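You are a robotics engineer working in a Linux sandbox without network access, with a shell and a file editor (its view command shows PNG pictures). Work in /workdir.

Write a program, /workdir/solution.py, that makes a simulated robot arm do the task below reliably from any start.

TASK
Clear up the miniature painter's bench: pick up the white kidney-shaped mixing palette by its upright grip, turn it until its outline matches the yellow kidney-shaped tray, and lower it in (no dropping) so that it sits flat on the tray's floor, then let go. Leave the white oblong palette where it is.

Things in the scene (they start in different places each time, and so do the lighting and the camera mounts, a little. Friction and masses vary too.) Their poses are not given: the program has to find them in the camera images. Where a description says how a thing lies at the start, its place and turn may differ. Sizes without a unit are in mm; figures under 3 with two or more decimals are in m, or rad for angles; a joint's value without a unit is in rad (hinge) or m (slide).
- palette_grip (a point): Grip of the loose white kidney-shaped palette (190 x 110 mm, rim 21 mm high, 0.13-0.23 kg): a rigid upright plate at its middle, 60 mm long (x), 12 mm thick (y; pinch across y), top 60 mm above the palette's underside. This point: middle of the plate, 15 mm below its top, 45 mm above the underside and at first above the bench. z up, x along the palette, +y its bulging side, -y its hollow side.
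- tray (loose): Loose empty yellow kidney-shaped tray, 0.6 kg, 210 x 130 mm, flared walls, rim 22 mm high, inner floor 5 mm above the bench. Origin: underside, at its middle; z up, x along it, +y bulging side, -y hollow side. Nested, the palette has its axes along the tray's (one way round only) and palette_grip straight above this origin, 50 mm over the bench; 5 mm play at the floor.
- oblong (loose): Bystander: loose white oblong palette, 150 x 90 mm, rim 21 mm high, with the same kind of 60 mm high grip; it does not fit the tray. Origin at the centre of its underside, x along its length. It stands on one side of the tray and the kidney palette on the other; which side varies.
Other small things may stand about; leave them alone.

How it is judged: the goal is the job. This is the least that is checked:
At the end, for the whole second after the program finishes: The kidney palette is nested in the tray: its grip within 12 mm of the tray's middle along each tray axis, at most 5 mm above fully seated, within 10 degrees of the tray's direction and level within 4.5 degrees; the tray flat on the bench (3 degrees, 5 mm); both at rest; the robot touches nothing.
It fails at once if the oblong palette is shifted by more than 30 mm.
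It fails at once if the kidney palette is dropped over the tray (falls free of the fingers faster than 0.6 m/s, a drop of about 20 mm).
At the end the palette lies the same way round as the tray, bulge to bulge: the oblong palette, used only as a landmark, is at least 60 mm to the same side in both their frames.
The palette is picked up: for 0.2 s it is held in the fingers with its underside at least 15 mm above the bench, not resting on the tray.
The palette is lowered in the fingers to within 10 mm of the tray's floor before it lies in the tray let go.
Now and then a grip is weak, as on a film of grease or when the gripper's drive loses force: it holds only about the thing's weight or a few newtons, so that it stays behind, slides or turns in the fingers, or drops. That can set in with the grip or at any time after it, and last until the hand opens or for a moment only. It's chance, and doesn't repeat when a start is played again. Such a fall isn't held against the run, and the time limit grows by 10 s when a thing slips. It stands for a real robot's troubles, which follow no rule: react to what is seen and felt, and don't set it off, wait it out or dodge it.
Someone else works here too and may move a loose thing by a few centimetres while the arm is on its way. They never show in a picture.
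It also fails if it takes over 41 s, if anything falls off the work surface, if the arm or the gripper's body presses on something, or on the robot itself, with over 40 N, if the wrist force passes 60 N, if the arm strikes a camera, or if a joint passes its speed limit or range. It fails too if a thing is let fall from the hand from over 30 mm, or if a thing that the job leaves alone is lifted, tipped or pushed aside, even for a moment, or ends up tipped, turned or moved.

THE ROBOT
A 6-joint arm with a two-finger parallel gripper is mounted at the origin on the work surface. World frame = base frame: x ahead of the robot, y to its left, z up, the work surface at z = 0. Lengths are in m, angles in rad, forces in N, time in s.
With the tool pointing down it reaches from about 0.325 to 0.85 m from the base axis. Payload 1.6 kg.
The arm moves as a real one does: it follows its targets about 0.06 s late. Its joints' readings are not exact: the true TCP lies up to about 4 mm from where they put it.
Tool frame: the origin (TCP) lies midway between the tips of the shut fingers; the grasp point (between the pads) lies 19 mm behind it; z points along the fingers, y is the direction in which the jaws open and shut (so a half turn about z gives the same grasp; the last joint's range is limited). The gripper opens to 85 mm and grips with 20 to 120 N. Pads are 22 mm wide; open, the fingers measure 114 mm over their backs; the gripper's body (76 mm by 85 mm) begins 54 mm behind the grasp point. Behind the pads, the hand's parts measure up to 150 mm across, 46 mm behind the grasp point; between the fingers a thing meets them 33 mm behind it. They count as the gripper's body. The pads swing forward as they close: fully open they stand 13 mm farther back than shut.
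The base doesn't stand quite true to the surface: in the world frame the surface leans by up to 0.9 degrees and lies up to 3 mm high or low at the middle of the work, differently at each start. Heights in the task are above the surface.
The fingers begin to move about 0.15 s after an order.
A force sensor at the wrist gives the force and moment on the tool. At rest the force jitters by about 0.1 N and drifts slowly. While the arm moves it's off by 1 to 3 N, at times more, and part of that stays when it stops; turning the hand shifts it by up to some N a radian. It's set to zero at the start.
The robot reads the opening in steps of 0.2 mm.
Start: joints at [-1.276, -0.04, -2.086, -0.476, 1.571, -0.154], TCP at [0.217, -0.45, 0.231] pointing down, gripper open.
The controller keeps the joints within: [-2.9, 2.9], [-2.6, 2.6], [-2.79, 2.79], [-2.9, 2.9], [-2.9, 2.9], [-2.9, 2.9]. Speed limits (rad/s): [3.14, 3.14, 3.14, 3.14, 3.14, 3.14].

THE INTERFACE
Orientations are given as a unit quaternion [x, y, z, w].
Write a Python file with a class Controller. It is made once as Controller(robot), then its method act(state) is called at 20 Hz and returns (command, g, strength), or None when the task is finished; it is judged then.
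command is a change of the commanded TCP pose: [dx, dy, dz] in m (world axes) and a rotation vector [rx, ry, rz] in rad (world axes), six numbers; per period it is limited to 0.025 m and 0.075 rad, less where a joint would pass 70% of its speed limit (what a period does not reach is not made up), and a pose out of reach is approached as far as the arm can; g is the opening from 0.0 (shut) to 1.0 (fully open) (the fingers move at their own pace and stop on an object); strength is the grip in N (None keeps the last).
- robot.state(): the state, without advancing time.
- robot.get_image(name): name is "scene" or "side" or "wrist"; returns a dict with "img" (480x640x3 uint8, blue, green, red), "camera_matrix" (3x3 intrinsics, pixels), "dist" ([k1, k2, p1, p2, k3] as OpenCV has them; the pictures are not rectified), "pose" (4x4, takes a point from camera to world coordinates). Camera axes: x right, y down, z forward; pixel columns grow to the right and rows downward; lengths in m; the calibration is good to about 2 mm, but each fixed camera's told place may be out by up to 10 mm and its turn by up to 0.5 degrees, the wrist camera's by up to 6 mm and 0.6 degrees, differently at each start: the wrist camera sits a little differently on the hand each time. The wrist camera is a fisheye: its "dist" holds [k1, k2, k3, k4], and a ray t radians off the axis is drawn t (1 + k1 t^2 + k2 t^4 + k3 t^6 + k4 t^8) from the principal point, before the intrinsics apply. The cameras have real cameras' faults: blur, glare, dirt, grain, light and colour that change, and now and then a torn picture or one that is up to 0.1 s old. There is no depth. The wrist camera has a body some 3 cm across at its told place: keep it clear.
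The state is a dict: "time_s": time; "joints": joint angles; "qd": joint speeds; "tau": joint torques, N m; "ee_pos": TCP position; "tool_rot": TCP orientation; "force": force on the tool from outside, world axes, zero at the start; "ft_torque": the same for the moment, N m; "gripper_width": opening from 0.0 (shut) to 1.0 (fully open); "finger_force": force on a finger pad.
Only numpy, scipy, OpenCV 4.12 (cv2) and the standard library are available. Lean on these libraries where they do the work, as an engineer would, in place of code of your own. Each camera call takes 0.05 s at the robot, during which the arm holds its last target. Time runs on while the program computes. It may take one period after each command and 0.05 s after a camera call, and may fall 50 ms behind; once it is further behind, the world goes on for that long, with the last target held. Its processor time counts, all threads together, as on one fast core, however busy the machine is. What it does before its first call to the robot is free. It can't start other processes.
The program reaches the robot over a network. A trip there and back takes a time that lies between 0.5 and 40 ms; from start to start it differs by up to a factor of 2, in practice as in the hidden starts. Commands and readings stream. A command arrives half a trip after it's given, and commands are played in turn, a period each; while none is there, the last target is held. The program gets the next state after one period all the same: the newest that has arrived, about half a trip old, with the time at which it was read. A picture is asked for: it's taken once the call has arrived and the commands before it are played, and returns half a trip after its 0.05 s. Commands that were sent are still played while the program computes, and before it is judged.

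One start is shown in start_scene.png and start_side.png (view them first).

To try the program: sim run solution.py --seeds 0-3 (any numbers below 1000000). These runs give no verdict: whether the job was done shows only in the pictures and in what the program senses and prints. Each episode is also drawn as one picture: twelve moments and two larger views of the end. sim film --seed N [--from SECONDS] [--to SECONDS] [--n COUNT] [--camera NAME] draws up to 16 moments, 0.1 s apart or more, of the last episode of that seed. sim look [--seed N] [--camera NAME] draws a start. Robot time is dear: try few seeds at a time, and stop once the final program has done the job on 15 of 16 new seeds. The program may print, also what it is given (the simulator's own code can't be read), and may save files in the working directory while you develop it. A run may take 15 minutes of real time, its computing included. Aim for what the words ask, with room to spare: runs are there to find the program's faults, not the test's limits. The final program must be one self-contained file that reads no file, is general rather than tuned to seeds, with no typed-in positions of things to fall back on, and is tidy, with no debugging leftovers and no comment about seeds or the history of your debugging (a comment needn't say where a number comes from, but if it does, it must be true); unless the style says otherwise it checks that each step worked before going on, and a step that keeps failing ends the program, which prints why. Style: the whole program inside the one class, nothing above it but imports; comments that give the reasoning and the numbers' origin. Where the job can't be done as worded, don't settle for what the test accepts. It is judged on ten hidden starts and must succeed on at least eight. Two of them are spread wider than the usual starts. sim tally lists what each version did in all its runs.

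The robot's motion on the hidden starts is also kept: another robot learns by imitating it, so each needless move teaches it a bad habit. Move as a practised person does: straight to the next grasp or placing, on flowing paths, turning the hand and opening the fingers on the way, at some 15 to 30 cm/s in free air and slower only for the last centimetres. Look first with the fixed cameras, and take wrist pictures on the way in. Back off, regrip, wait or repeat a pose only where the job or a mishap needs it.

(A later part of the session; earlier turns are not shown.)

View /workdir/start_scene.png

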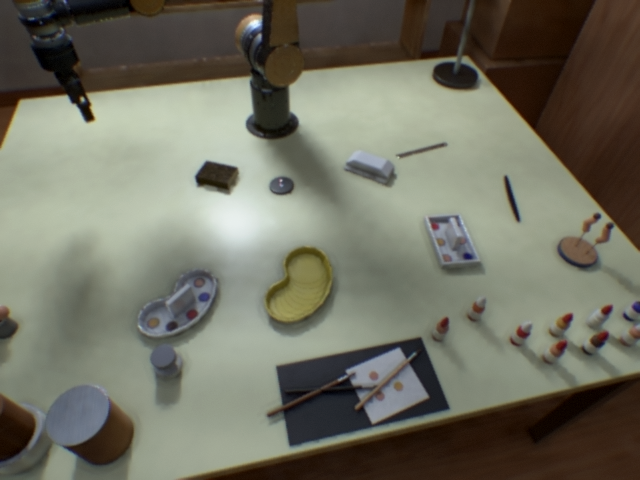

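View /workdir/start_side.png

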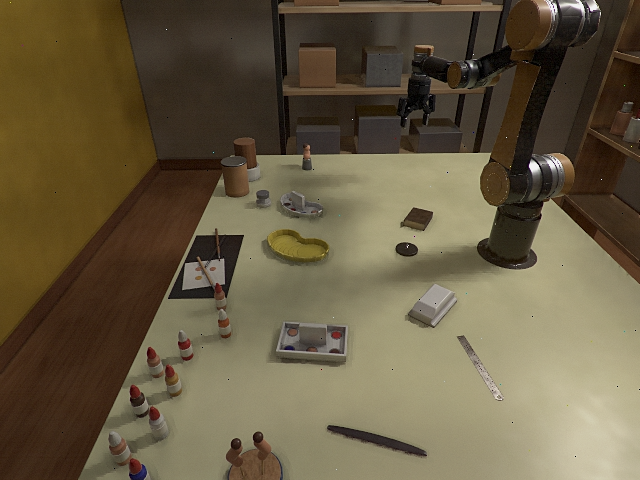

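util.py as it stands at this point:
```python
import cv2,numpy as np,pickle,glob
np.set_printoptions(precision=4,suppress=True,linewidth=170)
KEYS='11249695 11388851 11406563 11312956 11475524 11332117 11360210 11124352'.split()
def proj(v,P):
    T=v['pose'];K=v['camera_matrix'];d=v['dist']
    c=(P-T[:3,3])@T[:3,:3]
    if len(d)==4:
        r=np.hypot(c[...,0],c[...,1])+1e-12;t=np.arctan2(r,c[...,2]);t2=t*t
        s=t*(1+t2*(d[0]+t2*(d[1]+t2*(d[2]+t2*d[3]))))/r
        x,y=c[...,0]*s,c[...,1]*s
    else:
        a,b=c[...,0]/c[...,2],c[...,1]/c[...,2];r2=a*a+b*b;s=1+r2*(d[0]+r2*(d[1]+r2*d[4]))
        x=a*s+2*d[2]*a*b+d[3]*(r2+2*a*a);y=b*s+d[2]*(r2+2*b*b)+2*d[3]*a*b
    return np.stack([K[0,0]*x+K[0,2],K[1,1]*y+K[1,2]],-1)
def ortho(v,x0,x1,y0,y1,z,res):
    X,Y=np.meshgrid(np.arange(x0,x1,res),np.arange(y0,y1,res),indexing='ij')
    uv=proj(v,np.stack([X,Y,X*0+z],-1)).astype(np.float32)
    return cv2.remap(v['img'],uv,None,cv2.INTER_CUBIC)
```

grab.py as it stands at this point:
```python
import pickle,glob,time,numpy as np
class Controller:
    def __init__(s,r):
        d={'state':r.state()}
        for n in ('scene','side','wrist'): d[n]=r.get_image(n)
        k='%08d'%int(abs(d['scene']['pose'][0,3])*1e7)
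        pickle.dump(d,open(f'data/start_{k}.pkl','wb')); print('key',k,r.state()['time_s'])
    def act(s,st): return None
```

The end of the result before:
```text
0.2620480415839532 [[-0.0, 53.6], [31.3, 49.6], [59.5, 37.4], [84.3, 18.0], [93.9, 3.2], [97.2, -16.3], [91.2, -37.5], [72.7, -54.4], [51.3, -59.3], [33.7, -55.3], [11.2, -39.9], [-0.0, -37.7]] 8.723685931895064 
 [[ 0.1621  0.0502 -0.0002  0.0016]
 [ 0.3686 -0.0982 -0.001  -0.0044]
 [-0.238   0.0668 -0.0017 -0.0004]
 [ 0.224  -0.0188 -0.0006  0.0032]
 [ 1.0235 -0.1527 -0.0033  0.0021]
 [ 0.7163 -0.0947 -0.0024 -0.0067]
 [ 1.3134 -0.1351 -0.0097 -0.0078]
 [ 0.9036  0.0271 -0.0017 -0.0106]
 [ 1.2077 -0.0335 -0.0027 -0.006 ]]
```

```bash
cd /workdir; cat > solution.py <<'E'
import cv2
import numpy as np
from scipy.ndimage import gaussian_filter1d
from scipy.spatial.transform import Rotation


class Controller:
    """Nests the kidney palette in the kidney tray.

    The fixed cameras find both by their outline. The wrist camera refines each on the way in and
    shows how the palette hangs in the fingers; as it measures palette and tray alike, its own
    errors cancel in the placing. The job is a generator that yields one command per period.
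    A "pose" is a 4x4 matrix; "coords" are [x, y, z, tilt about x, tilt about y, yaw].
    """

    class Mishap(Exception):
        """A step did not work; the text says why."""

    DT = 0.05
    # The x >= 0 half of the palette's rim in mm, traced in rectified wrist pictures.
    HALF_RIM = [(0, 53.1), (31, 49.1), (58.9, 37), (83.5, 17.8), (93, 3.2), (96.2, -16.1),
                (90.3, -37.1), (72, -53.9), (50.8, -58.7), (33.4, -54.7), (11.1, -39.5), (0, -37.3)]
    # How far rim and foot lie outside that outline (from the same pictures), and the rim's height.
    WALLS = {"palette": (0.0, -0.010, 0.021), "tray": (0.0092, -0.006, 0.022)}
    FLOOR = 0.005       # the tray's floor above the bench
    GRASP = 0.028       # TCP above the palette's underside: 32 mm of pad on the grip, tips over the rim
    ABOVE_GRIP = 0.075  # TCP height at which the tips clear the 60 mm grip
    ABOVE_RIM = 0.034   # height of the palette's underside at which it clears the tray's 22 mm rim
    CARRY = 0.085       # and at which it clears the paint bottles, about 70 mm high in the pictures
    OPENING = 0.5       # 42 mm: 15 mm to spare on either side of the 12 mm grip
    STRENGTH = 40.0     # N, ample for a palette of at most 2.3 N
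    SPEED = 0.27        # m/s in free air
    LEVER = 0.2         # m of travel that count as 1 rad, so that SPEED is 1.35 of the 1.5 rad/s allowed

    def __init__(self, robot):
        cv2.setNumThreads(1)
        self.robot = robot
        self.models = {thing: self.make_model(*walls) for thing, walls in self.WALLS.items()}
        self.state = robot.state()
        self.target = self.coords(self.hand())
        self.velocity = np.zeros(6)
        self.opening = 1.0
        self.mount = np.zeros(3)  # the wrist camera's true place less its told one, in camera axes
        self.palette = self.tray = None
        self.held = None          # the palette's pose in the hand frame while it is gripped
        self.job = self.run()

    def act(self, state):
        self.state = state
        command = next(self.job, None)
        return None if command is None else (command, self.opening, self.STRENGTH)

    # ---- geometry ----

    @staticmethod
    def pose(x=0.0, y=0.0, z=0.0, tilt_x=0.0, tilt_y=0.0, yaw=0.0):
        pose = np.eye(4)
        pose[:3, :3] = (Rotation.from_rotvec([tilt_x, tilt_y, 0]) * Rotation.from_rotvec([0, 0, yaw])).as_matrix()
        pose[:3, 3] = x, y, z
        return pose

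    @staticmethod
    def coords(pose):
        yaw = np.arctan2(pose[1, 0] - pose[0, 1], pose[0, 0] + pose[1, 1])
        tilt = (Rotation.from_matrix(pose[:3, :3]) * Rotation.from_rotvec([0, 0, -yaw])).as_rotvec()
        return np.r_[pose[:3, 3], tilt[:2], yaw]

    @staticmethod
    def apply(pose, points):
        return points @ pose[:3, :3].T + pose[:3, 3]

    @staticmethod
    def wrap(angle):
        return (angle + np.pi) % (2 * np.pi) - np.pi

    def hand(self):
        """The hand frame: the tool frame flipped about its x, so that z is up as for the things."""
        pose = self.pose(*self.state["ee_pos"])
        pose[:3, :3] = Rotation.from_quat(self.state["tool_rot"]).as_matrix() * [1, -1, -1]
        return pose

    def make_model(self, rim_out, foot_out, height):
        """Points about 4 mm apart round a thing's rim and foot, and their outward normals."""
        half = np.array(self.HALF_RIM) / 1000
        corners = np.vstack([half, half[-2:0:-1] * [-1, 1]])
        sides = np.roll(corners, -1, 0) - corners
        lengths = np.linalg.norm(sides, axis=1)
        normals = sides[:, ::-1] * [-1, 1] / lengths[:, None]
        before = np.roll(normals, 1, 0)
        mitres = (normals + before) / (1 + np.sum(normals * before, 1, keepdims=True))
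        starts = np.cumsum(lengths) - lengths
        along = (np.arange(128) + 0.5) / 128 * lengths.sum()

        def ring(out, z):
            xy = [np.interp(along, starts, c, period=lengths.sum()) for c in (corners + out * mitres).T]
            return np.column_stack(xy + [np.full(128, z)])

        outward = np.c_[normals[np.searchsorted(starts, along) - 1], np.zeros(128)]
        return ring(rim_out, height), ring(foot_out, 0.0), outward

    # ---- pictures ----

    def take(self, camera):
        """A picture, with the hand's pose at that time and a mask of what the hand leaves in sight."""
        view = dict(self.robot.get_image(camera))
        view["pose"] = np.array(view["pose"], float)
        view["fisheye"] = camera == "wrist"
        view["hand"] = self.hand()
        if view["fisheye"]:
            view["hand"] = view["pose"] @ self.hand_in_camera
            view["pose"] = view["pose"] @ self.pose(*self.mount)
        view["clear"] = np.ones(view["img"].shape[:2], np.uint8)
        # Boxes round the pads, the finger links and the body, and for a fixed camera the wrist above.
        gap = 0.0425 * self.state["gripper_width"]
        boxes = [(0.038, -0.07, 0.07, 0.07, 0.12 if view["fisheye"] else 0.3)]
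        for side in (-1, 1):
            boxes += [(0.013, side * gap, side * (gap + 0.016), 0.0, 0.05),
                      (0.02, side * gap, side * (gap + 0.05), 0.042, 0.075)]
        for x, y0, y1, z0, z1 in boxes:
            box = np.stack(np.meshgrid([-x, x], np.linspace(y0, y1, 5), [z0, z1]), -1).reshape(-1, 3)
            self.cover(view, cv2.convexHull(self.project(view, self.apply(view["hand"], box))))
        return view

    @staticmethod
    def cover(view, polygon):
        cv2.fillPoly(view["clear"], [np.round(np.clip(polygon, -3000, 3000)).astype(np.int32)], 0)

    def cover_palette(self, view, pose):
        """Masks the palette, so that its edges aren't taken for the tray's."""
        for ring in self.models["palette"][:2]:
            self.cover(view, self.project(view, self.apply(pose, ring)))

    def project(self, view, points):
        local = self.apply(np.linalg.inv(view["pose"]), points).reshape(-1, 1, 3)
        lens = cv2.fisheye if view["fisheye"] else cv2
        pixels = lens.projectPoints(local, np.zeros(3), np.zeros(3), view["camera_matrix"], np.array(view["dist"]))[0]
        return pixels.reshape(points.shape[:-1] + (2,)).astype(np.float32)

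    @staticmethod
    def tints(colours, bench):
        """Blue and yellow brightness as shares of the bench's, which takes out the light's colour."""
        shares = colours.astype(np.float32) / np.maximum(bench, 1).astype(np.float32)
        return shares[..., 0], (shares[..., 1] + shares[..., 2]) / 2

    def calibrate_wrist(self):
        """Finds the camera's shift on the hand from where the open fingers' dark tips show."""
        view = dict(self.robot.get_image("wrist"), fisheye=True)
        self.hand_in_camera = np.linalg.inv(view["pose"]) @ self.hand()
        # Pairs of points just inside and just outside the pads' silhouettes: at the tip's inner edge,
        # its front edge, and the outer edge of the pad (22 mm wide, about 7 mm thick in the picture).
        edges = [((x, 42.5, 13), (0, -1.5, 0)) for x in (-6, -2, 2, 6)]
        edges += [((11, y, 13), (1.5, 0, -1.5)) for y in (44, 45, 46, 47)]
        edges += [((11, 49.5, z), (0, 1.5, 0)) for z in (15, 17, 19, 21)]
        pairs = np.array([[np.subtract(p, n), np.add(p, n)] for p, n in edges]) / 1000
        pairs = np.vstack([pairs, pairs * [1, -1, 1]])
        steps = np.arange(-0.008, 0.0081, 0.0005)  # 6 mm, and 0.6 degrees over 160 mm
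        shifts = np.stack(np.meshgrid(steps, steps, [0.0]), -1).reshape(-1, 3)
        pixels = self.project(view, self.apply(self.hand(), pairs.reshape(-1, 3) - shifts[:, None]))
        grey = cv2.remap(cv2.cvtColor(view["img"], cv2.COLOR_BGR2GRAY), pixels, None, cv2.INTER_LINEAR) + 5.0
        contrast = np.mean((grey[:, 1::2] - grey[:, ::2]) / np.median(grey[:, 1::2]), axis=1)
        if contrast.max() > 0.15:
            self.mount = self.hand_in_camera[:3, :3] @ shifts[contrast.argmax()]

    def match(self, view, thing, centre, reach, yaws, cell):
        """Scores (0 to 1) the thing's rim at each yaw and each cell within reach of a centre.

        The picture is redrawn from above at the rim's height. An edge counts by its direction rather
        than its contrast: half for running along the rim, half for the right change of colour across
        it (the tray is yellower than the bench, the palette bluer).
        """
        rim, _, normals = self.models[thing]
        margin = int(0.112 / cell) + 1
        nx, ny = np.round(np.array(reach) / cell).astype(int) + margin
        plane = np.array([[cell, 0, centre[0] - nx * cell], [0, cell, centre[1] - ny * cell],
                          [0, 0, centre[2] + rim[0, 2]], [0, 0, 1]])
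        lens = cv2.fisheye if view["fisheye"] else cv2
        maps = lens.initUndistortRectifyMap(
            view["camera_matrix"], np.array(view["dist"]), np.linalg.inv((np.linalg.inv(view["pose"]) @ plane)[:3]),
            np.eye(3), (2 * nx + 1, 2 * ny + 1), cv2.CV_32FC1)
        top = cv2.remap(cv2.GaussianBlur(view["img"], (3, 3), 0), *maps, cv2.INTER_LINEAR)
        clear = cv2.erode(cv2.remap(view["clear"], *maps, cv2.INTER_NEAREST), None) > 0
        blue, yellow = self.tints(top, np.median(top[clear], axis=0) if clear.any() else np.ones(3))
        tint = (yellow - blue) / (yellow + blue + 0.1) * (1 if thing == "tray" else -1)
        fields = []
        for image, grain, power in ((tint, 0.08, 1), (np.log(yellow + blue + 0.1), 0.25, 2)):
            fall = -(cv2.Sobel(image, cv2.CV_32F, 1, 0) + 1j * cv2.Sobel(image, cv2.CV_32F, 0, 1)) * clear
            fields.append((fall / np.hypot(abs(fall), grain)) ** power)
        rows, columns = 2 * (ny - margin) + 1, 2 * (nx - margin) + 1
        parts = [np.ascontiguousarray(p, np.float32) for f in fields for p in (f.real, f.imag)]
        scores = np.zeros((len(yaws), rows, columns), np.float32)
        for score, yaw in zip(scores, yaws):
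            turn = np.array([1, 1j, 0]) * np.exp(1j * yaw)
            for point, n in zip((rim[::2] @ turn / cell).tolist(), (normals[::2] @ turn).tolist()):
                row, column = margin + round(point.imag), margin + round(point.real)
                for part, weight in zip(parts, (n.real, n.imag, (n * n).real, (n * n).imag)):
                    cv2.scaleAdd(part[row:row + rows, column:column + columns], weight, score, score)
        return scores / len(rim)

    def search(self, views, thing, centre, reach, yaws, cell):
        """The level pose that matches best over the views, and its score."""
        scores = [self.match(view, thing, centre, reach, yaws, cell) for view in views]
        total = sum(scores) / len(views)
        if len(views) > 1:  # their calibrations disagree by a centimetre or two
            slack = np.ones((5, 5), np.uint8)
            total = 0.1 * total + 0.9 * sum(np.array([cv2.dilate(s, slack) for s in v]) for v in scores) / len(views)
        k, row, column = np.unravel_index(total.argmax(), total.shape)
        x, y = centre[0] + (column - total.shape[2] // 2) * cell, centre[1] + (row - total.shape[1] // 2) * cell
        return self.pose(x, y, centre[2], yaw=yaws[k]), total.max()

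    def fit(self, view, thing, pose, spread, spans=(0.008, 0.004, 0.003)):
        """Fits the thing's silhouette to the edges near a pose.

        spread is how far that pose is trusted, along and about its own axes; spans are how far each
        pass looks for the edge. Returns the pose, the share of the whole outline that lies on an edge,
        and the share of its visible part that does.
        """
        rim, foot, normals = self.models[thing]
        eye, focal = view["pose"][:3, 3], view["camera_matrix"][0][0]
        stiffness, moved = np.diag(1 / np.square(spread)), np.zeros(6)
        for span in spans:
            local_eye = self.apply(np.linalg.inv(pose), eye)
            # Seen from low down, the near wall's foot is the silhouette rather than its rim.
            tangents = np.cross(normals, [0, 0, 1])
            wall_seen = np.sum(np.cross(rim - foot, tangents) * (local_eye - rim), 1) > 0
            points = np.where(wall_seen[:, None], foot, rim)
            pixel = np.linalg.norm(points - local_eye, axis=1) / focal
            offsets = np.linspace(-1, 1, 31) * (span + 2 * np.median(pixel))
            step = offsets[1] - offsets[0]
            pixels = self.project(view, self.apply(pose, points[:, None] + normals[:, None] * offsets[:, None]))
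            clear = cv2.remap(view["clear"], pixels, None, cv2.INTER_NEAREST) > 0
            visible = clear[:, 12:].all(1)
            if visible.sum() < 10:
                return pose, 0.0, 0.0
            colours = cv2.remap(view["img"], pixels, None, cv2.INTER_LINEAR)
            blue, yellow = self.tints(colours, self.bench_colour(view, pose))
            # Each mix falls from its thing to the bench, to shadow and to the other thing alike.
            mix = yellow - blue if thing == "tray" else blue - 0.6 * yellow
            fall = -gaussian_filter1d(mix, np.median(pixel) / step, order=1, mode="nearest") * pixel[:, None] / step
            fall *= clear
            peak = fall[:, 1:-1].argmax(1) + 1
            left, top, right = (fall[np.arange(len(fall)), peak + k] for k in (-1, 0, 1))
            found = visible & (top > 0.012) & (top > left) & (top >= right) & (np.minimum(left, right) > 0)
            depth = offsets[peak] + step * (right - left) / np.maximum(2 * (2 * top - left - right), 1e-9)
            # The model's edge has to lie in the plane through the eye and the edge that was found.
            planes = np.cross(tangents, points + normals * depth[:, None] - local_eye)[found]
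            planes /= np.linalg.norm(planes, axis=1, keepdims=True) * pixel[found, None]
            errors = np.sum(planes * (points[found] - local_eye), 1)
            slopes = np.c_[planes, np.cross(points[found], planes)]
            change = np.zeros(6)
            for tolerance in (4, 2, 1, 0.7, 0.7):  # pixels; stray edges lose their weight step by step
                weighted = slopes.T / (1 + ((errors + slopes @ change) / tolerance) ** 2)
                change = -np.linalg.solve(weighted @ slopes + stiffness, weighted @ errors + stiffness @ moved)
            moved += change
            pose = pose @ self.pose(*change)
        on_edge = np.sum(abs(errors + slopes @ change) < 1.2)
        return pose, on_edge / len(rim), on_edge / visible.sum()

    def bench_colour(self, view, pose):
        """The median colour of the half metre of bench round a pose."""
        steps = np.linspace(-0.25, 0.25, 14)
        pixels = self.project(view, np.stack(np.meshgrid(steps + pose[0, 3], steps + pose[1, 3], [0.0]), -1)[:, :, 0])
        clear = cv2.remap(view["clear"], pixels, None, cv2.INTER_NEAREST) > 0
        colours = cv2.remap(view["img"], pixels, None, cv2.INTER_NEAREST)
        return np.median(colours[clear], axis=0) if clear.any() else np.ones(3)

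    def run(self):
        yield
E
cat > t1.py <<'E'
from util import *
from solution import Controller
import time,sys
class Fake:
    def __init__(s,d): s.d=d
    def state(s): return s.d['state']
    def get_image(s,n): return s.d[n]
def draw(c,v,thing,P,im,col=(0,0,255),k=1):
    for p in c.project(v,c.apply(P,c.models[thing][0])): cv2.circle(im,tuple(np.round(((p+.5)*k-.5)*8).astype(int).tolist()),6,col,-1,cv2.LINE_AA,3)
if __name__=='__main__':
  for k in KEYS:
    d=pickle.load(open(f'data/start_{k}.pkl','rb'));c=Controller(Fake(d));t=time.time();c.calibrate_wrist()
    print(k,'mount',c.hand_in_camera[:3,:3].T@c.mount*1e3,time.time()-t)
    V=[c.take(n) for n in ('scene','side')];yaws=np.radians(np.arange(0,360,6))
    for th in ('tray','palette'):
        t=time.time();P,s=c.search(V,th,(.55,0,0),(.3,.6),yaws,.004);t=time.time()-t
        q=c.coords(P);out=[]
        for v in V:
            S=c.match(v,th,(.55,0,0),(.3,.6),yaws,.004);r,cc=int((q[1]+.6)/.004),int((q[0]-.25)/.004)
            near=S[:,r-10:r+11,cc-10:cc+11].max((1,2));dy=abs(c.wrap(yaws-q[5]));S[:,r-10:r+11,cc-10:cc+11]=0
            P1,_=c.search([v],th,q[:3],(.016,.016),q[5]+np.radians([-3,0,3]),.003)
            F,a,b=c.fit(v,th,P1,[.01,.01,1e-4,1e-3,1e-3,.1],(.004,.003))
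            out.append('%.2f flip %.2f other %.2f %s %.2f'%(near[dy<.3].max(),near[dy>1].max(),S.max(),((c.coords(F)-q)[[0,1,5]]*[1e3,1e3,57]).round(1),b))
        print('  ',th,q[[0,1,5]],'%.2f t%.2f |'%(s,t),' | '.join(out))
E
python3 t1.py
```

```text
11249695 mount [ 6.5  2.5 -0. ] 0.019917726516723633
   tray [0.554  0.064  2.3038] 0.83 t0.41 | 0.86 flip 0.59 other 0.41 [ -4.3 -10.3   0.4] 0.84 | 0.87 flip 0.54 other 0.43 [ 5.4  1.6 -0.4] 0.88
   palette [ 0.586  -0.236   1.5708] 0.66 t0.40 | 0.77 flip 0.41 other 0.41 [-3.8 -9.9 -3.3] 0.95 | 0.66 flip 0.41 other 0.39 [ 6.7 11.7 -4.5] 0.68
11388851 mount [ 5.5 -3.   0. ] 0.007524013519287109
   tray [ 0.698  0.044 -1.885] 0.80 t0.40 | 0.88 flip 0.54 other 0.40 [  4.5 -10.6   0.3] 0.74 | 0.79 flip 0.47 other 0.38 [-8.8  1.2  0.9] 0.87
   palette [ 0.502  -0.408  -2.4086] 0.63 t0.38 | 0.72 flip 0.45 other 0.43 [ 2.5 -1.9  2.4] 0.84 | 0.59 flip 0.40 other 0.41 [ -9.7 -11.4   4.5] 0.59
11406563 mount [6.5 2.  0. ] 0.007982969284057617
   tray [0.566  0.08   0.5236] 0.82 t0.36 | 0.88 flip 0.55 other 0.41 [ -9.8 -12.6   2.3] 0.77 | 0.89 flip 0.59 other 0.40 [-0.8  3.2  2.9] 0.85
   palette [ 0.446  -0.252   3.0369] 0.53 t0.43 | 0.69 flip 0.47 other 0.39 [ -5.9 -14.1   2.5] 0.73 | 0.53 flip 0.43 other 0.38 [ 3.1  5.5 -5. ] 0.66
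11312956 mount [4.  0.5 0. ] 0.009160757064819336
   tray [ 0.562   0.028  -1.4661] 0.84 t0.33 | 0.89 flip 0.57 other 0.47 [ 4.5 -9.8 -5. ] 0.70 | 0.83 flip 0.53 other 0.42 [-4.2 -5.3 -5.7] 0.97
   palette [ 0.406  -0.296  -1.4661] 0.63 t0.35 | 0.66 flip 0.42 other 0.42 [-1.5  2.8  7.9] 0.70 | 0.62 flip 0.41 other 0.36 [ -5.5 -15.7   0.4] 0.83
11475524 mount [-1.5  1.  -0. ] 0.009167671203613281
   tray [0.554  0.02   0.4189] 0.81 t0.37 | 0.87 flip 0.55 other 0.40 [ -9.1 -12.2  -2.5] 0.95 | 0.80 flip 0.56 other 0.42 [ 3.1 -2.4  1. ] 0.89
   palette [ 0.526  -0.204  -1.3614] 0.64 t0.37 | 0.73 flip 0.43 other 0.49 [-12.9  -5.3   1. ] 0.58 | 0.60 flip 0.34 other 0.38 [4.8 5.9 0.4] 0.64
11332117 mount [-4.   2.5  0. ] 0.012309551239013672
   tray [ 0.662  -0.08   -0.4189] 0.75 t0.36 | 0.84 flip 0.55 other 0.47 [  0.5 -14.5   1.6] 0.70 | 0.87 flip 0.59 other 0.43 [-1.6  2.8 -1.2] 0.95
   palette [0.502  0.372  2.4086] 0.69 t0.39 | 0.77 flip 0.45 other 0.47 [-7.3  1.7  2.8] 0.93 | 0.63 flip 0.29 other 0.35 [ 0.7 -2.   2.9] 0.67
11360210 mount [5.5 4.5 0. ] 0.008115291595458984
   tray [ 0.55    0.08   -0.3142] 0.83 t0.38 | 0.87 flip 0.56 other 0.42 [ 0.5 -4.3  4. ] 0.88 | 0.83 flip 0.53 other 0.44 [-3.6  0.3  2.1] 0.98
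   palette [ 0.53    0.336  -1.3614] 0.78 t0.37 | 0.78 flip 0.50 other 0.51 [-6.9  2.6 -1.8] 0.83 | 0.78 flip 0.41 other 0.41 [-2.  -1.  -2.9] 0.83
11124352 mount [ 4. -1.  0.] 0.007631540298461914
   tray [ 0.522  -0.088  -2.5133] 0.83 t0.37 | 0.92 flip 0.58 other 0.41 [-6.4 -2.7  1.5] 0.91 | 0.78 flip 0.55 other 0.42 [3.4 1.  2.6] 0.99
   palette [ 0.546  -0.304   0.6283] 0.60 t0.33 | 0.68 flip 0.48 other 0.41 [-3.5 -1.5 -2.3] 0.83 | 0.54 flip 0.32 other 0.33 [ 8.5 -0.   1. ] 0.43
```

```bash
cd /workdir; python3 - <<'E'
s=open('solution.py').read()
s=s[:s.index("    def run(self):")].replace("np.arange(-0.008, 0.0081, 0.0005)  # 6 mm, and 0.6 degrees over 160 mm","np.arange(-0.01, 0.0101, 0.0005)  # covers 6 mm, and 0.6 degrees over 160 mm")
s+='''    # ---- looking ----

    def find(self, views, thing, centre, reach):
        """Looks for a thing at any yaw in the fixed cameras; their mean, or None if it isn't there."""
        rough, score = self.search(views, thing, (*centre, 0), reach, np.radians(np.arange(0, 360, 9)), 0.005)
        rough = self.coords(rough)
        sightings = []
        for view in views:
            yaws = rough[5] + np.radians(np.arange(-12, 13, 4))
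            pose, score = self.search([view], thing, rough[:3], (0.021, 0.021), yaws, 0.003)
            pose, seen, quality = self.fit(view, thing, pose, [0.01, 0.01, 1e-4, 1e-3, 1e-3, 0.1], (0.004, 0.003))
            self.log("find", thing, score, seen, quality, self.coords(pose))
            if score > 0.3 and seen > 0.25 and quality > 0.4:
                sightings.append(np.r_[pose[:2, 3], self.wrap(self.coords(pose)[5] - rough[5])])
        if not sightings:
            return None
        x, y, turn = np.mean(sightings, axis=0)
        return self.pose(x, y, yaw=rough[5] + turn)

    def survey(self):
        """Finds palette and tray anywhere in the arm's reach in front of it."""
        views = [self.take("scene"), self.take("side")]
        self.palette = self.find(views, "palette", (0.55, 0), (0.3, 0.6))
        self.tray = self.find(views, "tray", (0.57, 0), (0.28, 0.35))  # it is the middle one of the three
        if self.palette is None or self.tray is None:
            raise self.Mishap("the fixed cameras don't show both the palette and the tray")

    def refind_tray(self, palette):
        """Checks with the fixed cameras whether the tray has been moved."""
        views = [self.take("scene"), self.take("side")]
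        for view in views:
            self.cover_palette(view, palette)
        tray = self.find(views, "tray", self.tray[:2, 3], (0.08, 0.08))
        if tray is not None:
            self.tray = tray

    def track(self, view, thing, pose, spread, turn=0.5):
        """Fits a thing in a wrist picture where it is expected and, failing that, where it matches best."""
        best = self.fit(view, thing, pose, spread, (0.012, 0.005, 0.003))
        if best[2] < 0.8 or best[1] < 0.2:
            at = self.coords(pose)
            yaws = at[5] + np.arange(-turn, turn + 0.01, 0.1)
            moved = self.search([view], thing, at[:3], (0.07, 0.07), yaws, 0.003)[0]
            other = self.fit(view, thing, moved, np.r_[spread[:5], 0.1], (0.005, 0.003))
            if other[1] > best[1] + 0.05:
                best = other
        self.log("track", thing, best[1], best[2], self.coords(best[0]), self.coords(np.linalg.inv(pose) @ best[0]))
        return best

    def look_at_palette(self, tilt):
        """Updates the lying palette's pose from a wrist picture; says whether it was seen."""
        pose, seen, quality = self.track(self.take("wrist"), "palette", self.palette, [0.02, 0.02, 0.01, tilt, tilt, 0.1])
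        if seen > 0.35 and quality > 0.55:
            self.palette = pose
            return True
        return False

    def look_at_both(self):
        """Updates the held palette's and the tray's poses from a wrist picture; says whether the tray was seen."""
        view = self.take("wrist")
        # Between flat pads the palette can only slide in their plane and turn about their normal.
        pose, seen, quality = self.fit(view, "palette", view["hand"] @ self.held, [0.004, 0.001, 0.004, 0.005, 0.05, 0.01])
        self.log("held", seen, quality, self.coords(np.linalg.inv(view["hand"]) @ pose))
        if quality > 0.6:
            self.held = np.linalg.inv(view["hand"]) @ pose
        self.cover_palette(view, view["hand"] @ self.held)
        pose, seen, quality = self.track(view, "tray", self.tray, [0.01, 0.01, 0.001, 0.002, 0.002, 0.01])
        if seen > 0.15 and quality > 0.6:
            self.tray = pose
            return True
        return False

    # ---- moving ----

    def goal_for(self, pose, yaw):
        """A hand pose as coords, with its yaw counted on from the planned one rather than wrapped."""
        goal = self.coords(pose)
        goal[5] = yaw + self.wrap(goal[5] - yaw)
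        return goal

    def extent(self, change):
        """The size of a change of coords, height aside: the larger of its travel and its turn."""
        return max(np.linalg.norm(change[:2]), self.LEVER * np.linalg.norm(change[3:]))

    def step(self, goal, height=None, climb=SPEED, speed=SPEED):
        """One period's command toward a goal. Travel and turn end together; height is steered apart."""
        error = goal - self.target
        rise = error[2] if height is None else height - self.target[2]
        error[2] = 0
        # Where the straight line would pass too near the base, head along the tangent to a circle round it.
        radius, travel = np.linalg.norm(self.target[:2]), np.linalg.norm(error[:2])
        inner = min(0.37, radius, np.linalg.norm(goal[:2]))
        outward = self.target[:2] / radius
        around = outward[::-1] * [-1, 1]
        tangent = np.sqrt(radius ** 2 - inner ** 2)
        if travel > tangent + 0.02 and -error[:2] @ outward > travel * tangent / radius:
            error[:2] = travel / radius * (inner * np.sign(error[:2] @ around) * around - tangent * outward)

        def pace(distance, limit):
            """Speed per distance left: braking at 0.6 m/s^2, eased out over the last 0.07 s."""
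            return min(limit, np.sqrt(0.042 ** 2 + 1.2 * distance) - 0.042) / max(distance, 1e-9)

        change = error * pace(self.extent(error), speed) - self.velocity
        most = 1.0 * self.DT  # 1 m/s^2
        change *= most / max(most, self.extent(change))
        change[2] = np.clip(rise * pace(abs(rise), climb) - self.velocity[2], -most, most)
        self.velocity += change
        before = self.pose(*self.target)
        self.target = self.target + self.velocity * self.DT
        turn = Rotation.from_matrix(self.pose(*self.target)[:3, :3] @ before[:3, :3].T)
        return np.r_[self.velocity[:3] * self.DT, turn.as_rotvec()]

    def hold(self):
        self.velocity[:] = 0
        return np.zeros(6)

    def last_joint(self, position, yaw):
        """The last joint's angle for a downward hand: it follows the first joint and opposes the yaw."""
        def bearing(p):  # the arm's plane passes 78 mm beside the base axis (from joint readings)
            return np.arctan2(p[1], p[0]) - np.arcsin(0.078 / np.hypot(p[0], p[1]))
        return self.state["joints"][5] + bearing(position) - bearing(self.target) - (yaw - self.target[5])

    def plan_yaws(self):
        """The hand's yaws for picking and placing: the least turning that suits the last joint."""
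        palette, tray = self.coords(self.palette), self.coords(self.tray)
        plans = []
        for pick in palette[5] + np.pi * np.arange(-3, 4):
            for turn in self.wrap(tray[5] - palette[5]) + 2 * np.pi * np.arange(-1, 2):
                widest = max(abs(self.last_joint(palette, pick)), abs(self.last_joint(tray, pick + turn)))
                # 0.5 of its 2.9 rad is kept in hand, in case a thing is turned meanwhile.
                plans.append((abs(pick - self.target[5]) + abs(turn) + 20 * max(0, widest - 2.4), pick, pick + turn))
        return min(plans)[1:]

    def gripping(self):
        return 0.008 < 0.085 * self.state["gripper_width"] < 0.017

    # ---- the job ----

    def pick(self, yaw, tilt):
        """Arcs down to the grip, looking twice on the way, and closes on it."""
        flip = np.pi * round((yaw - self.coords(self.palette)[5]) / np.pi)

        def over_grip(height):
            return self.goal_for(self.palette @ self.pose(z=height, yaw=flip), yaw)

        self.opening = self.OPENING
        start = self.target[2]
        whole = max(self.extent(over_grip(self.ABOVE_GRIP) - self.target), 0.1)
        glanced, looks = whole < 0.15, 0
        while True:
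            goal = over_grip(self.ABOVE_GRIP)
            left = self.extent(goal - self.target)
            yield self.step(goal, goal[2] + max(start - goal[2], 0.01) * min(1, left / whole) ** 0.5)
            if not glanced and left < 0.08:
                glanced = True
                self.look_at_palette(tilt)
            elif left < 0.004 and self.target[2] < goal[2] + 0.025:
                # The hand now moves along the line of sight, so a late picture does little harm.
                if self.look_at_palette(tilt):
                    break
                looks += 1
                if looks == 3:
                    raise self.Mishap("the palette isn't under the hand")
        rest = self.state["force"][2]
        while True:
            goal = over_grip(np.clip(self.target[2] - self.palette[2, 3], self.GRASP, self.ABOVE_GRIP))
            left, bottom = self.extent(goal - self.target), over_grip(self.GRASP)[2]
            if left < 0.001 and self.target[2] < bottom + 0.003:
                break
            if self.state["force"][2] - rest > 10:
                raise self.Mishap("the fingers met something on the way down to the grip")
            yield self.step(goal, bottom if left < 0.008 else over_grip(self.ABOVE_GRIP)[2], climb=0.12)
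        self.opening = 0.0
        for _ in range(3):  # the fingers' delay covers the last millimetres
            yield self.step(over_grip(self.GRASP))
        self.refind_tray(self.palette)  # while they close
        for _ in range(20):
            yield self.hold()
            if self.gripping() and self.state["finger_force"] > self.STRENGTH / 2:
                break
        else:
            raise self.Mishap("the fingers didn't close firmly on the grip")
        # The pads centre the grip and square it up.
        x, _, z = (np.linalg.inv(self.hand()) @ self.palette)[:3, 3]
        self.held = self.pose(x, 0, z, yaw=flip)

    def check_grip(self):
        if not self.gripping():
            raise self.Mishap("the palette slipped out of the fingers")

    def over_tray(self, height, yaw):
        """The hand's coords that put the held palette's underside at a height over the tray's origin."""
        return self.goal_for(self.tray @ self.pose(z=height) @ np.linalg.inv(self.held), yaw)

    def carry(self, yaw):
        """Lifts the palette and swings it in one arc to just above the tray's rim."""
        start = self.target.copy()
        glanced, looks = False, 0
        while True:
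            self.check_grip()
            goal = self.over_tray(self.ABOVE_RIM, yaw)
            left = self.extent(goal - self.target)
            height = goal[2] + (self.CARRY - self.ABOVE_RIM) * min(1, left / 0.05)
            rising = self.extent(self.target - start) < 0.03 and self.target[2] < height
            speed = self.SPEED * np.clip((self.target[2] - start[2] - 0.025) / 0.05, 0, 1) if rising else self.SPEED
            yield self.step(goal, height, speed=speed)
            if not glanced and left < 0.12 and self.target[2] > start[2] + 0.05:
                glanced = True
                self.look_at_both()
            elif left < 0.002 and self.target[2] < goal[2] + 0.008:
                seen = self.look_at_both()
                if seen and self.extent(self.over_tray(self.ABOVE_RIM, yaw) - goal) < 0.012:
                    return
                looks += 1
                if looks == 4:
                    raise self.Mishap("the tray isn't under the palette")
                if not seen:
                    self.refind_tray(self.hand() @ self.held)

    def lower(self, yaw):
        """Lowers the palette until the wrist feels it bear on the tray."""
        forces = [self.state["force"][2]]
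        while True:
            self.check_grip()
            goal = self.over_tray(self.FLOOR, yaw)
            above = self.target[2] - goal[2]
            forces.append(self.state["force"][2])
            if forces[-1] - np.median(forces) > 4 or above < -0.009:
                break
            yield self.step(goal, goal[2] - 0.012, climb=np.clip(5 * (above - 0.003), 0.02, 0.08))
        self.log("contact", above, np.array(forces))
        yield self.hold()
        self.look_at_both()
        self.log("seat", self.coords(np.linalg.inv(self.tray) @ self.hand() @ self.held))

    def let_go(self):
        """Opens the fingers and draws them up clear of the grip."""
        self.opening = self.OPENING
        if self.held is not None:
            self.palette, self.held = self.hand() @ self.held, None
        for _ in range(20):
            if self.state["gripper_width"] > 0.25:
                break
            yield self.hold()
        goal = self.target.copy()
        goal[2] = max(goal[2], 0.1)
        while goal[2] - self.target[2] > 0.001:
            yield self.step(goal)

    def run(self):
        self.calibrate_wrist()
        try:
            self.survey()
            pick_yaw, place_yaw = self.plan_yaws()
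            yield from self.pick(pick_yaw, 0.003)
            yield from self.carry(place_yaw)
            yield from self.lower(place_yaw)
        except self.Mishap as mishap:
            print(mishap)
        yield from self.let_go()
        self.look_at_palette(0.1)
        self.log("end", self.coords(np.linalg.inv(self.tray) @ self.palette))
'''
open('solution.py','w').write(s)
E
cat > wrap.txt <<'E'

import pickle,time
Base=Controller
class Controller(Base):
    def __init__(s,r):
        np.set_printoptions(precision=4,suppress=True,linewidth=200)
        super().__init__(r);s.key='%d'%(time.time()*1e3%1e8);s.f=open(f'data/run_{s.key}.pkl','wb');print('key',s.key);s.n=0
    def put(s,*a): pickle.dump(a,s.f);s.f.flush()
    def log(s,*a): s.put('log','%.2f '%s.state['time_s']+' '.join('%.3f'%x if isinstance(x,(float,np.floating)) else str(x) for x in a))
    def take(s,c):
        v=super().take(c);v['name']=c;v['t']=s.state['time_s'];v['n']=s.n;s.n+=1;s.put('view',v);return v
    def fit(s,v,th,p,*a):
        r=super().fit(v,th,p,*a);s.put('fit',v['n'],th,p,a,r);return r
    def act(s,st):
        r=super().act(st);s.put('st',st,s.target.copy(),s.opening)
        if r is None: print('end',s.coords(np.linalg.inv(s.tray)@s.palette)*[1e3,1e3,1e3,57,57,57] if s.palette is not None and s.tray is not None else None)
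        return r
E
cat > go.sh <<'E'
cat solution.py wrap.txt > dev.py; sim run dev.py --seeds $1 > last.txt; grep -v -e printed: -e drawn last.txt | sed 's/peaks.*limit)://'
awk '/^seed [0-9]+:/{s=$2;sub(":","",s)} /key /{system("mv data/run_"$2".pkl data/seed_"s".pkl")}' last.txt
E
cat > show.py <<'E'
from t1 import *
def load(s):
    f=open(f'data/seed_{s}.pkl','rb');R=[]
    while 1:
        try:R.append(pickle.load(f))
        except Exception: return R
c=Controller(Fake(pickle.load(open(f'data/start_{KEYS[0]}.pkl','rb'))));c.log=lambda *a:None
if __name__=='__main__':
  mode=sys.argv[1];ims=[]
  for s in sys.argv[2].split(','):
    R=load(s);print('seed',s);a,b=map(float,sys.argv[3:5]) if len(sys.argv)>3 else (0,99)
    for r in R:
        if r[0]=='log' and 'l' in mode: print(r[1])
        if r[0]=='fit' and 'f' in mode: print(' fit',r[1],r[2],c.coords(r[5][0]),'%.2f %.2f'%r[5][1:],c.coords(np.linalg.inv(r[3])@r[5][0]))
        if r[0]=='view' and ('s' in mode or 'f' in mode) and a<=r[1]['t']<=b: print('pic',r[1]['name'],r[1]['n'],r[1]['t'])
        if r[0]=='st' and 's' in mode and a<=r[1]['time_s']<=b:
            t=r[1];print('%.2f'%t['time_s'],(t['ee_pos']*1e3).round(1),'z* %.1f yaw %.2f'%(r[2][2]*1e3,r[2][5]),'F',t['force'].round(1),t['ft_torque'].round(2),'w %.1f ff %.1f'%(t['gripper_width']*85,t['finger_force']),r[3])
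        if r[0]=='view' and 'i' in mode and (r[1]['fisheye'] or 'a' in mode) and a<=r[1]['t']<=b:
            v=r[1];im=v['img'].copy();im[v['clear']==0]=im[v['clear']==0]*.8+[40,0,0];im=cv2.resize(im,None,fx=1.5,fy=1.5)
            for q in R:
                if q[0]=='fit' and q[1]==v['n']: draw(c,v,q[2],q[5][0],im,(0,0,255) if q[2]=='palette' else (255,0,0),1.5)
            im=im[120:600,240:720].copy();cv2.putText(im,'%s %d %.2f'%(s,v['n'],v['t']),(5,20),0,.6,(0,0,255),2);ims.append(im)
  if ims:
    while len(ims)%4: ims.append(ims[0]*0)
    cv2.imwrite('m.png',np.vstack([np.hstack(ims[i:i+4]) for i in range(0,len(ims),4)]))
E
bash go.sh 0-1; python3 show.py li 0,1; python3 show.py s 0
```

View /workdir/m.png

```text
seed 0: ran (8.85 s, 0.2 s of it while the program computed)
   {'wrist_N': 11.96, 'joint_speed': 0.28}
    key 16468662
    end [-1.8543 -0.5451  8.74   -1.0837  0.594   0.4796]
seed 1: ran (8.96 s, 0.22 s of it while the program computed)
   {'wrist_N': 9.16, 'joint_speed': 0.53}
    key 16468662
    end [-0.1846  2.3502  7.4742 -0.9694 -1.6659 -0.2263]
2 run
seed 0
0.00 find palette 0.690 0.820 0.820 [ 0.5047 -0.4097 -0.      0.0002 -0.0002 -2.3624]
0.00 find palette 0.561 0.508 0.508 [ 0.4929 -0.4167  0.     -0.      0.     -2.3283]
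0.00 find tray 0.869 0.766 0.766 [ 0.7028  0.0341 -0.     -0.0001 -0.0003 -1.8661]
0.00 find tray 0.726 0.852 0.852 [ 0.6891  0.0451 -0.      0.0003 -0.     -1.8708]
seed 0
pic scene 0 0.0
pic side 1 0.0
0.00 [ 215.9 -450.3  229.9] z* 229.9 yaw -1.13 F [0. 0. 0.] [0.01 0.01 0.  ] w 84.9 ff 0.0 0.5
0.42 [ 216.2 -450.3  230.1] z* 229.5 yaw -1.16 F [-1.   0.3  0.1] [-0.    0.06 -0.  ] w 84.9 ff 0.0 0.5
0.47 [ 218.6 -450.1  230.4] z* 228.5 yaw -1.19 F [-0.5  0.5  0.5] [-0.    0.05  0.01] w 84.9 ff 0.0 0.5
0.53 [ 223.4 -449.6  230.2] z* 227.1 yaw -1.23 F [-1.   0.7  0.6] [-0.02  0.05  0.  ] w 84.9 ff 0.0 0.5
0.57 [ 230.7 -448.8  229.4] z* 225.1 yaw -1.28 F [-0.1  0.7  1. ] [0.01 0.07 0.01] w 79.5 ff 0.0 0.5
0.62 [ 240.4 -447.6  228. ] z* 222.5 yaw -1.34 F [-1.   0.7  0.2] [-0.02  0.06  0.01] w 72.9 ff 0.0 0.5
0.68 [ 252.4 -446.1  226.1] z* 219.6 yaw -1.40 F [-1.   0.1 -0.5] [-0.01  0.04 -0.  ] w 65.9 ff 0.0 0.5
0.72 [ 265.6 -444.4  223.6] z* 216.3 yaw -1.46 F [-0.3 -0.  -1.5] [-0.    0.01  0.  ] w 58.8 ff 0.0 0.5
0.78 [ 279.  -442.6  220.7] z* 212.7 yaw -1.52 F [-0.   0.7 -1.3] [ 0.01  0.   -0.  ] w 51.4 ff 0.0 0.5
0.82 [ 292.5 -440.8  217.3] z* 208.9 yaw -1.57 F [-0.3  0.1 -0.4] [0.01 0.   0.01] w 43.9 ff 0.0 0.5
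0.88 [ 305.9 -439.   213.8] z* 205.0 yaw -1.63 F [-0.4  0.2 -0. ] [0.02 0.   0.  ] w 42.5 ff 0.0 0.5
0.93 [ 319.3 -437.3  210. ] z* 200.8 yaw -1.69 F [-0.9  0.3 -0.8] [ 0.   -0.01 -0.  ] w 42.5 ff 0.0 0.5
0.97 [ 332.7 -435.5  206. ] z* 196.5 yaw -1.75 F [ 0.7 -0.1 -0. ] [-0.  0.  0.] w 42.5 ff 0.0 0.5
1.02 [ 346.1 -433.8  201.9] z* 192.0 yaw -1.80 F [-0.6 -0.1  0.2] [0.   0.01 0.  ] w 42.5 ff 0.0 0.5
1.07 [ 359.5 -432.1  197.6] z* 187.3 yaw -1.86 F [-1.   0.7  0.5] [ 0.01 -0.01 -0.01] w 42.5 ff 0.0 0.5
1.12 [ 372.9 -430.3  193.1] z* 182.4 yaw -1.92 F [-0.5  0.1 -0.2] [ 0. -0. -0.] w 42.5 ff 0.0 0.5
1.18 [ 386.3 -428.6  188.5] z* 177.3 yaw -1.98 F [-1.4  0.1 -1.1] [-0.   -0.   -0.02] w 42.5 ff 0.0 0.5
1.23 [ 399.7 -426.9  183.6] z* 171.9 yaw -2.04 F [-1.1  0.2  0.3] [ 0.01  0.   -0.01] w 42.5 ff 0.0 0.5
1.27 [ 413.1 -425.2  178.4] z* 166.2 yaw -2.09 F [0.  0.9 0.7] [ 0. -0.  0.] w 42.5 ff 0.0 0.5
mv: cannot stat 'data/run_16468662.pkl': No such file or directory
Traceback (most recent call last):
  File "/workdir/show.py", line 11, in <module>
    R=load(s);print('seed',s);a,b=map(float,sys.argv[3:5]) if len(sys.argv)>3 else (0,99)
  File "/workdir/show.py", line 3, in load
    f=open(f'data/seed_{s}.pkl','rb');R=[]
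FileNotFoundError: [Errno 2] No such file or directory: 'data/seed_1.pkl'
```

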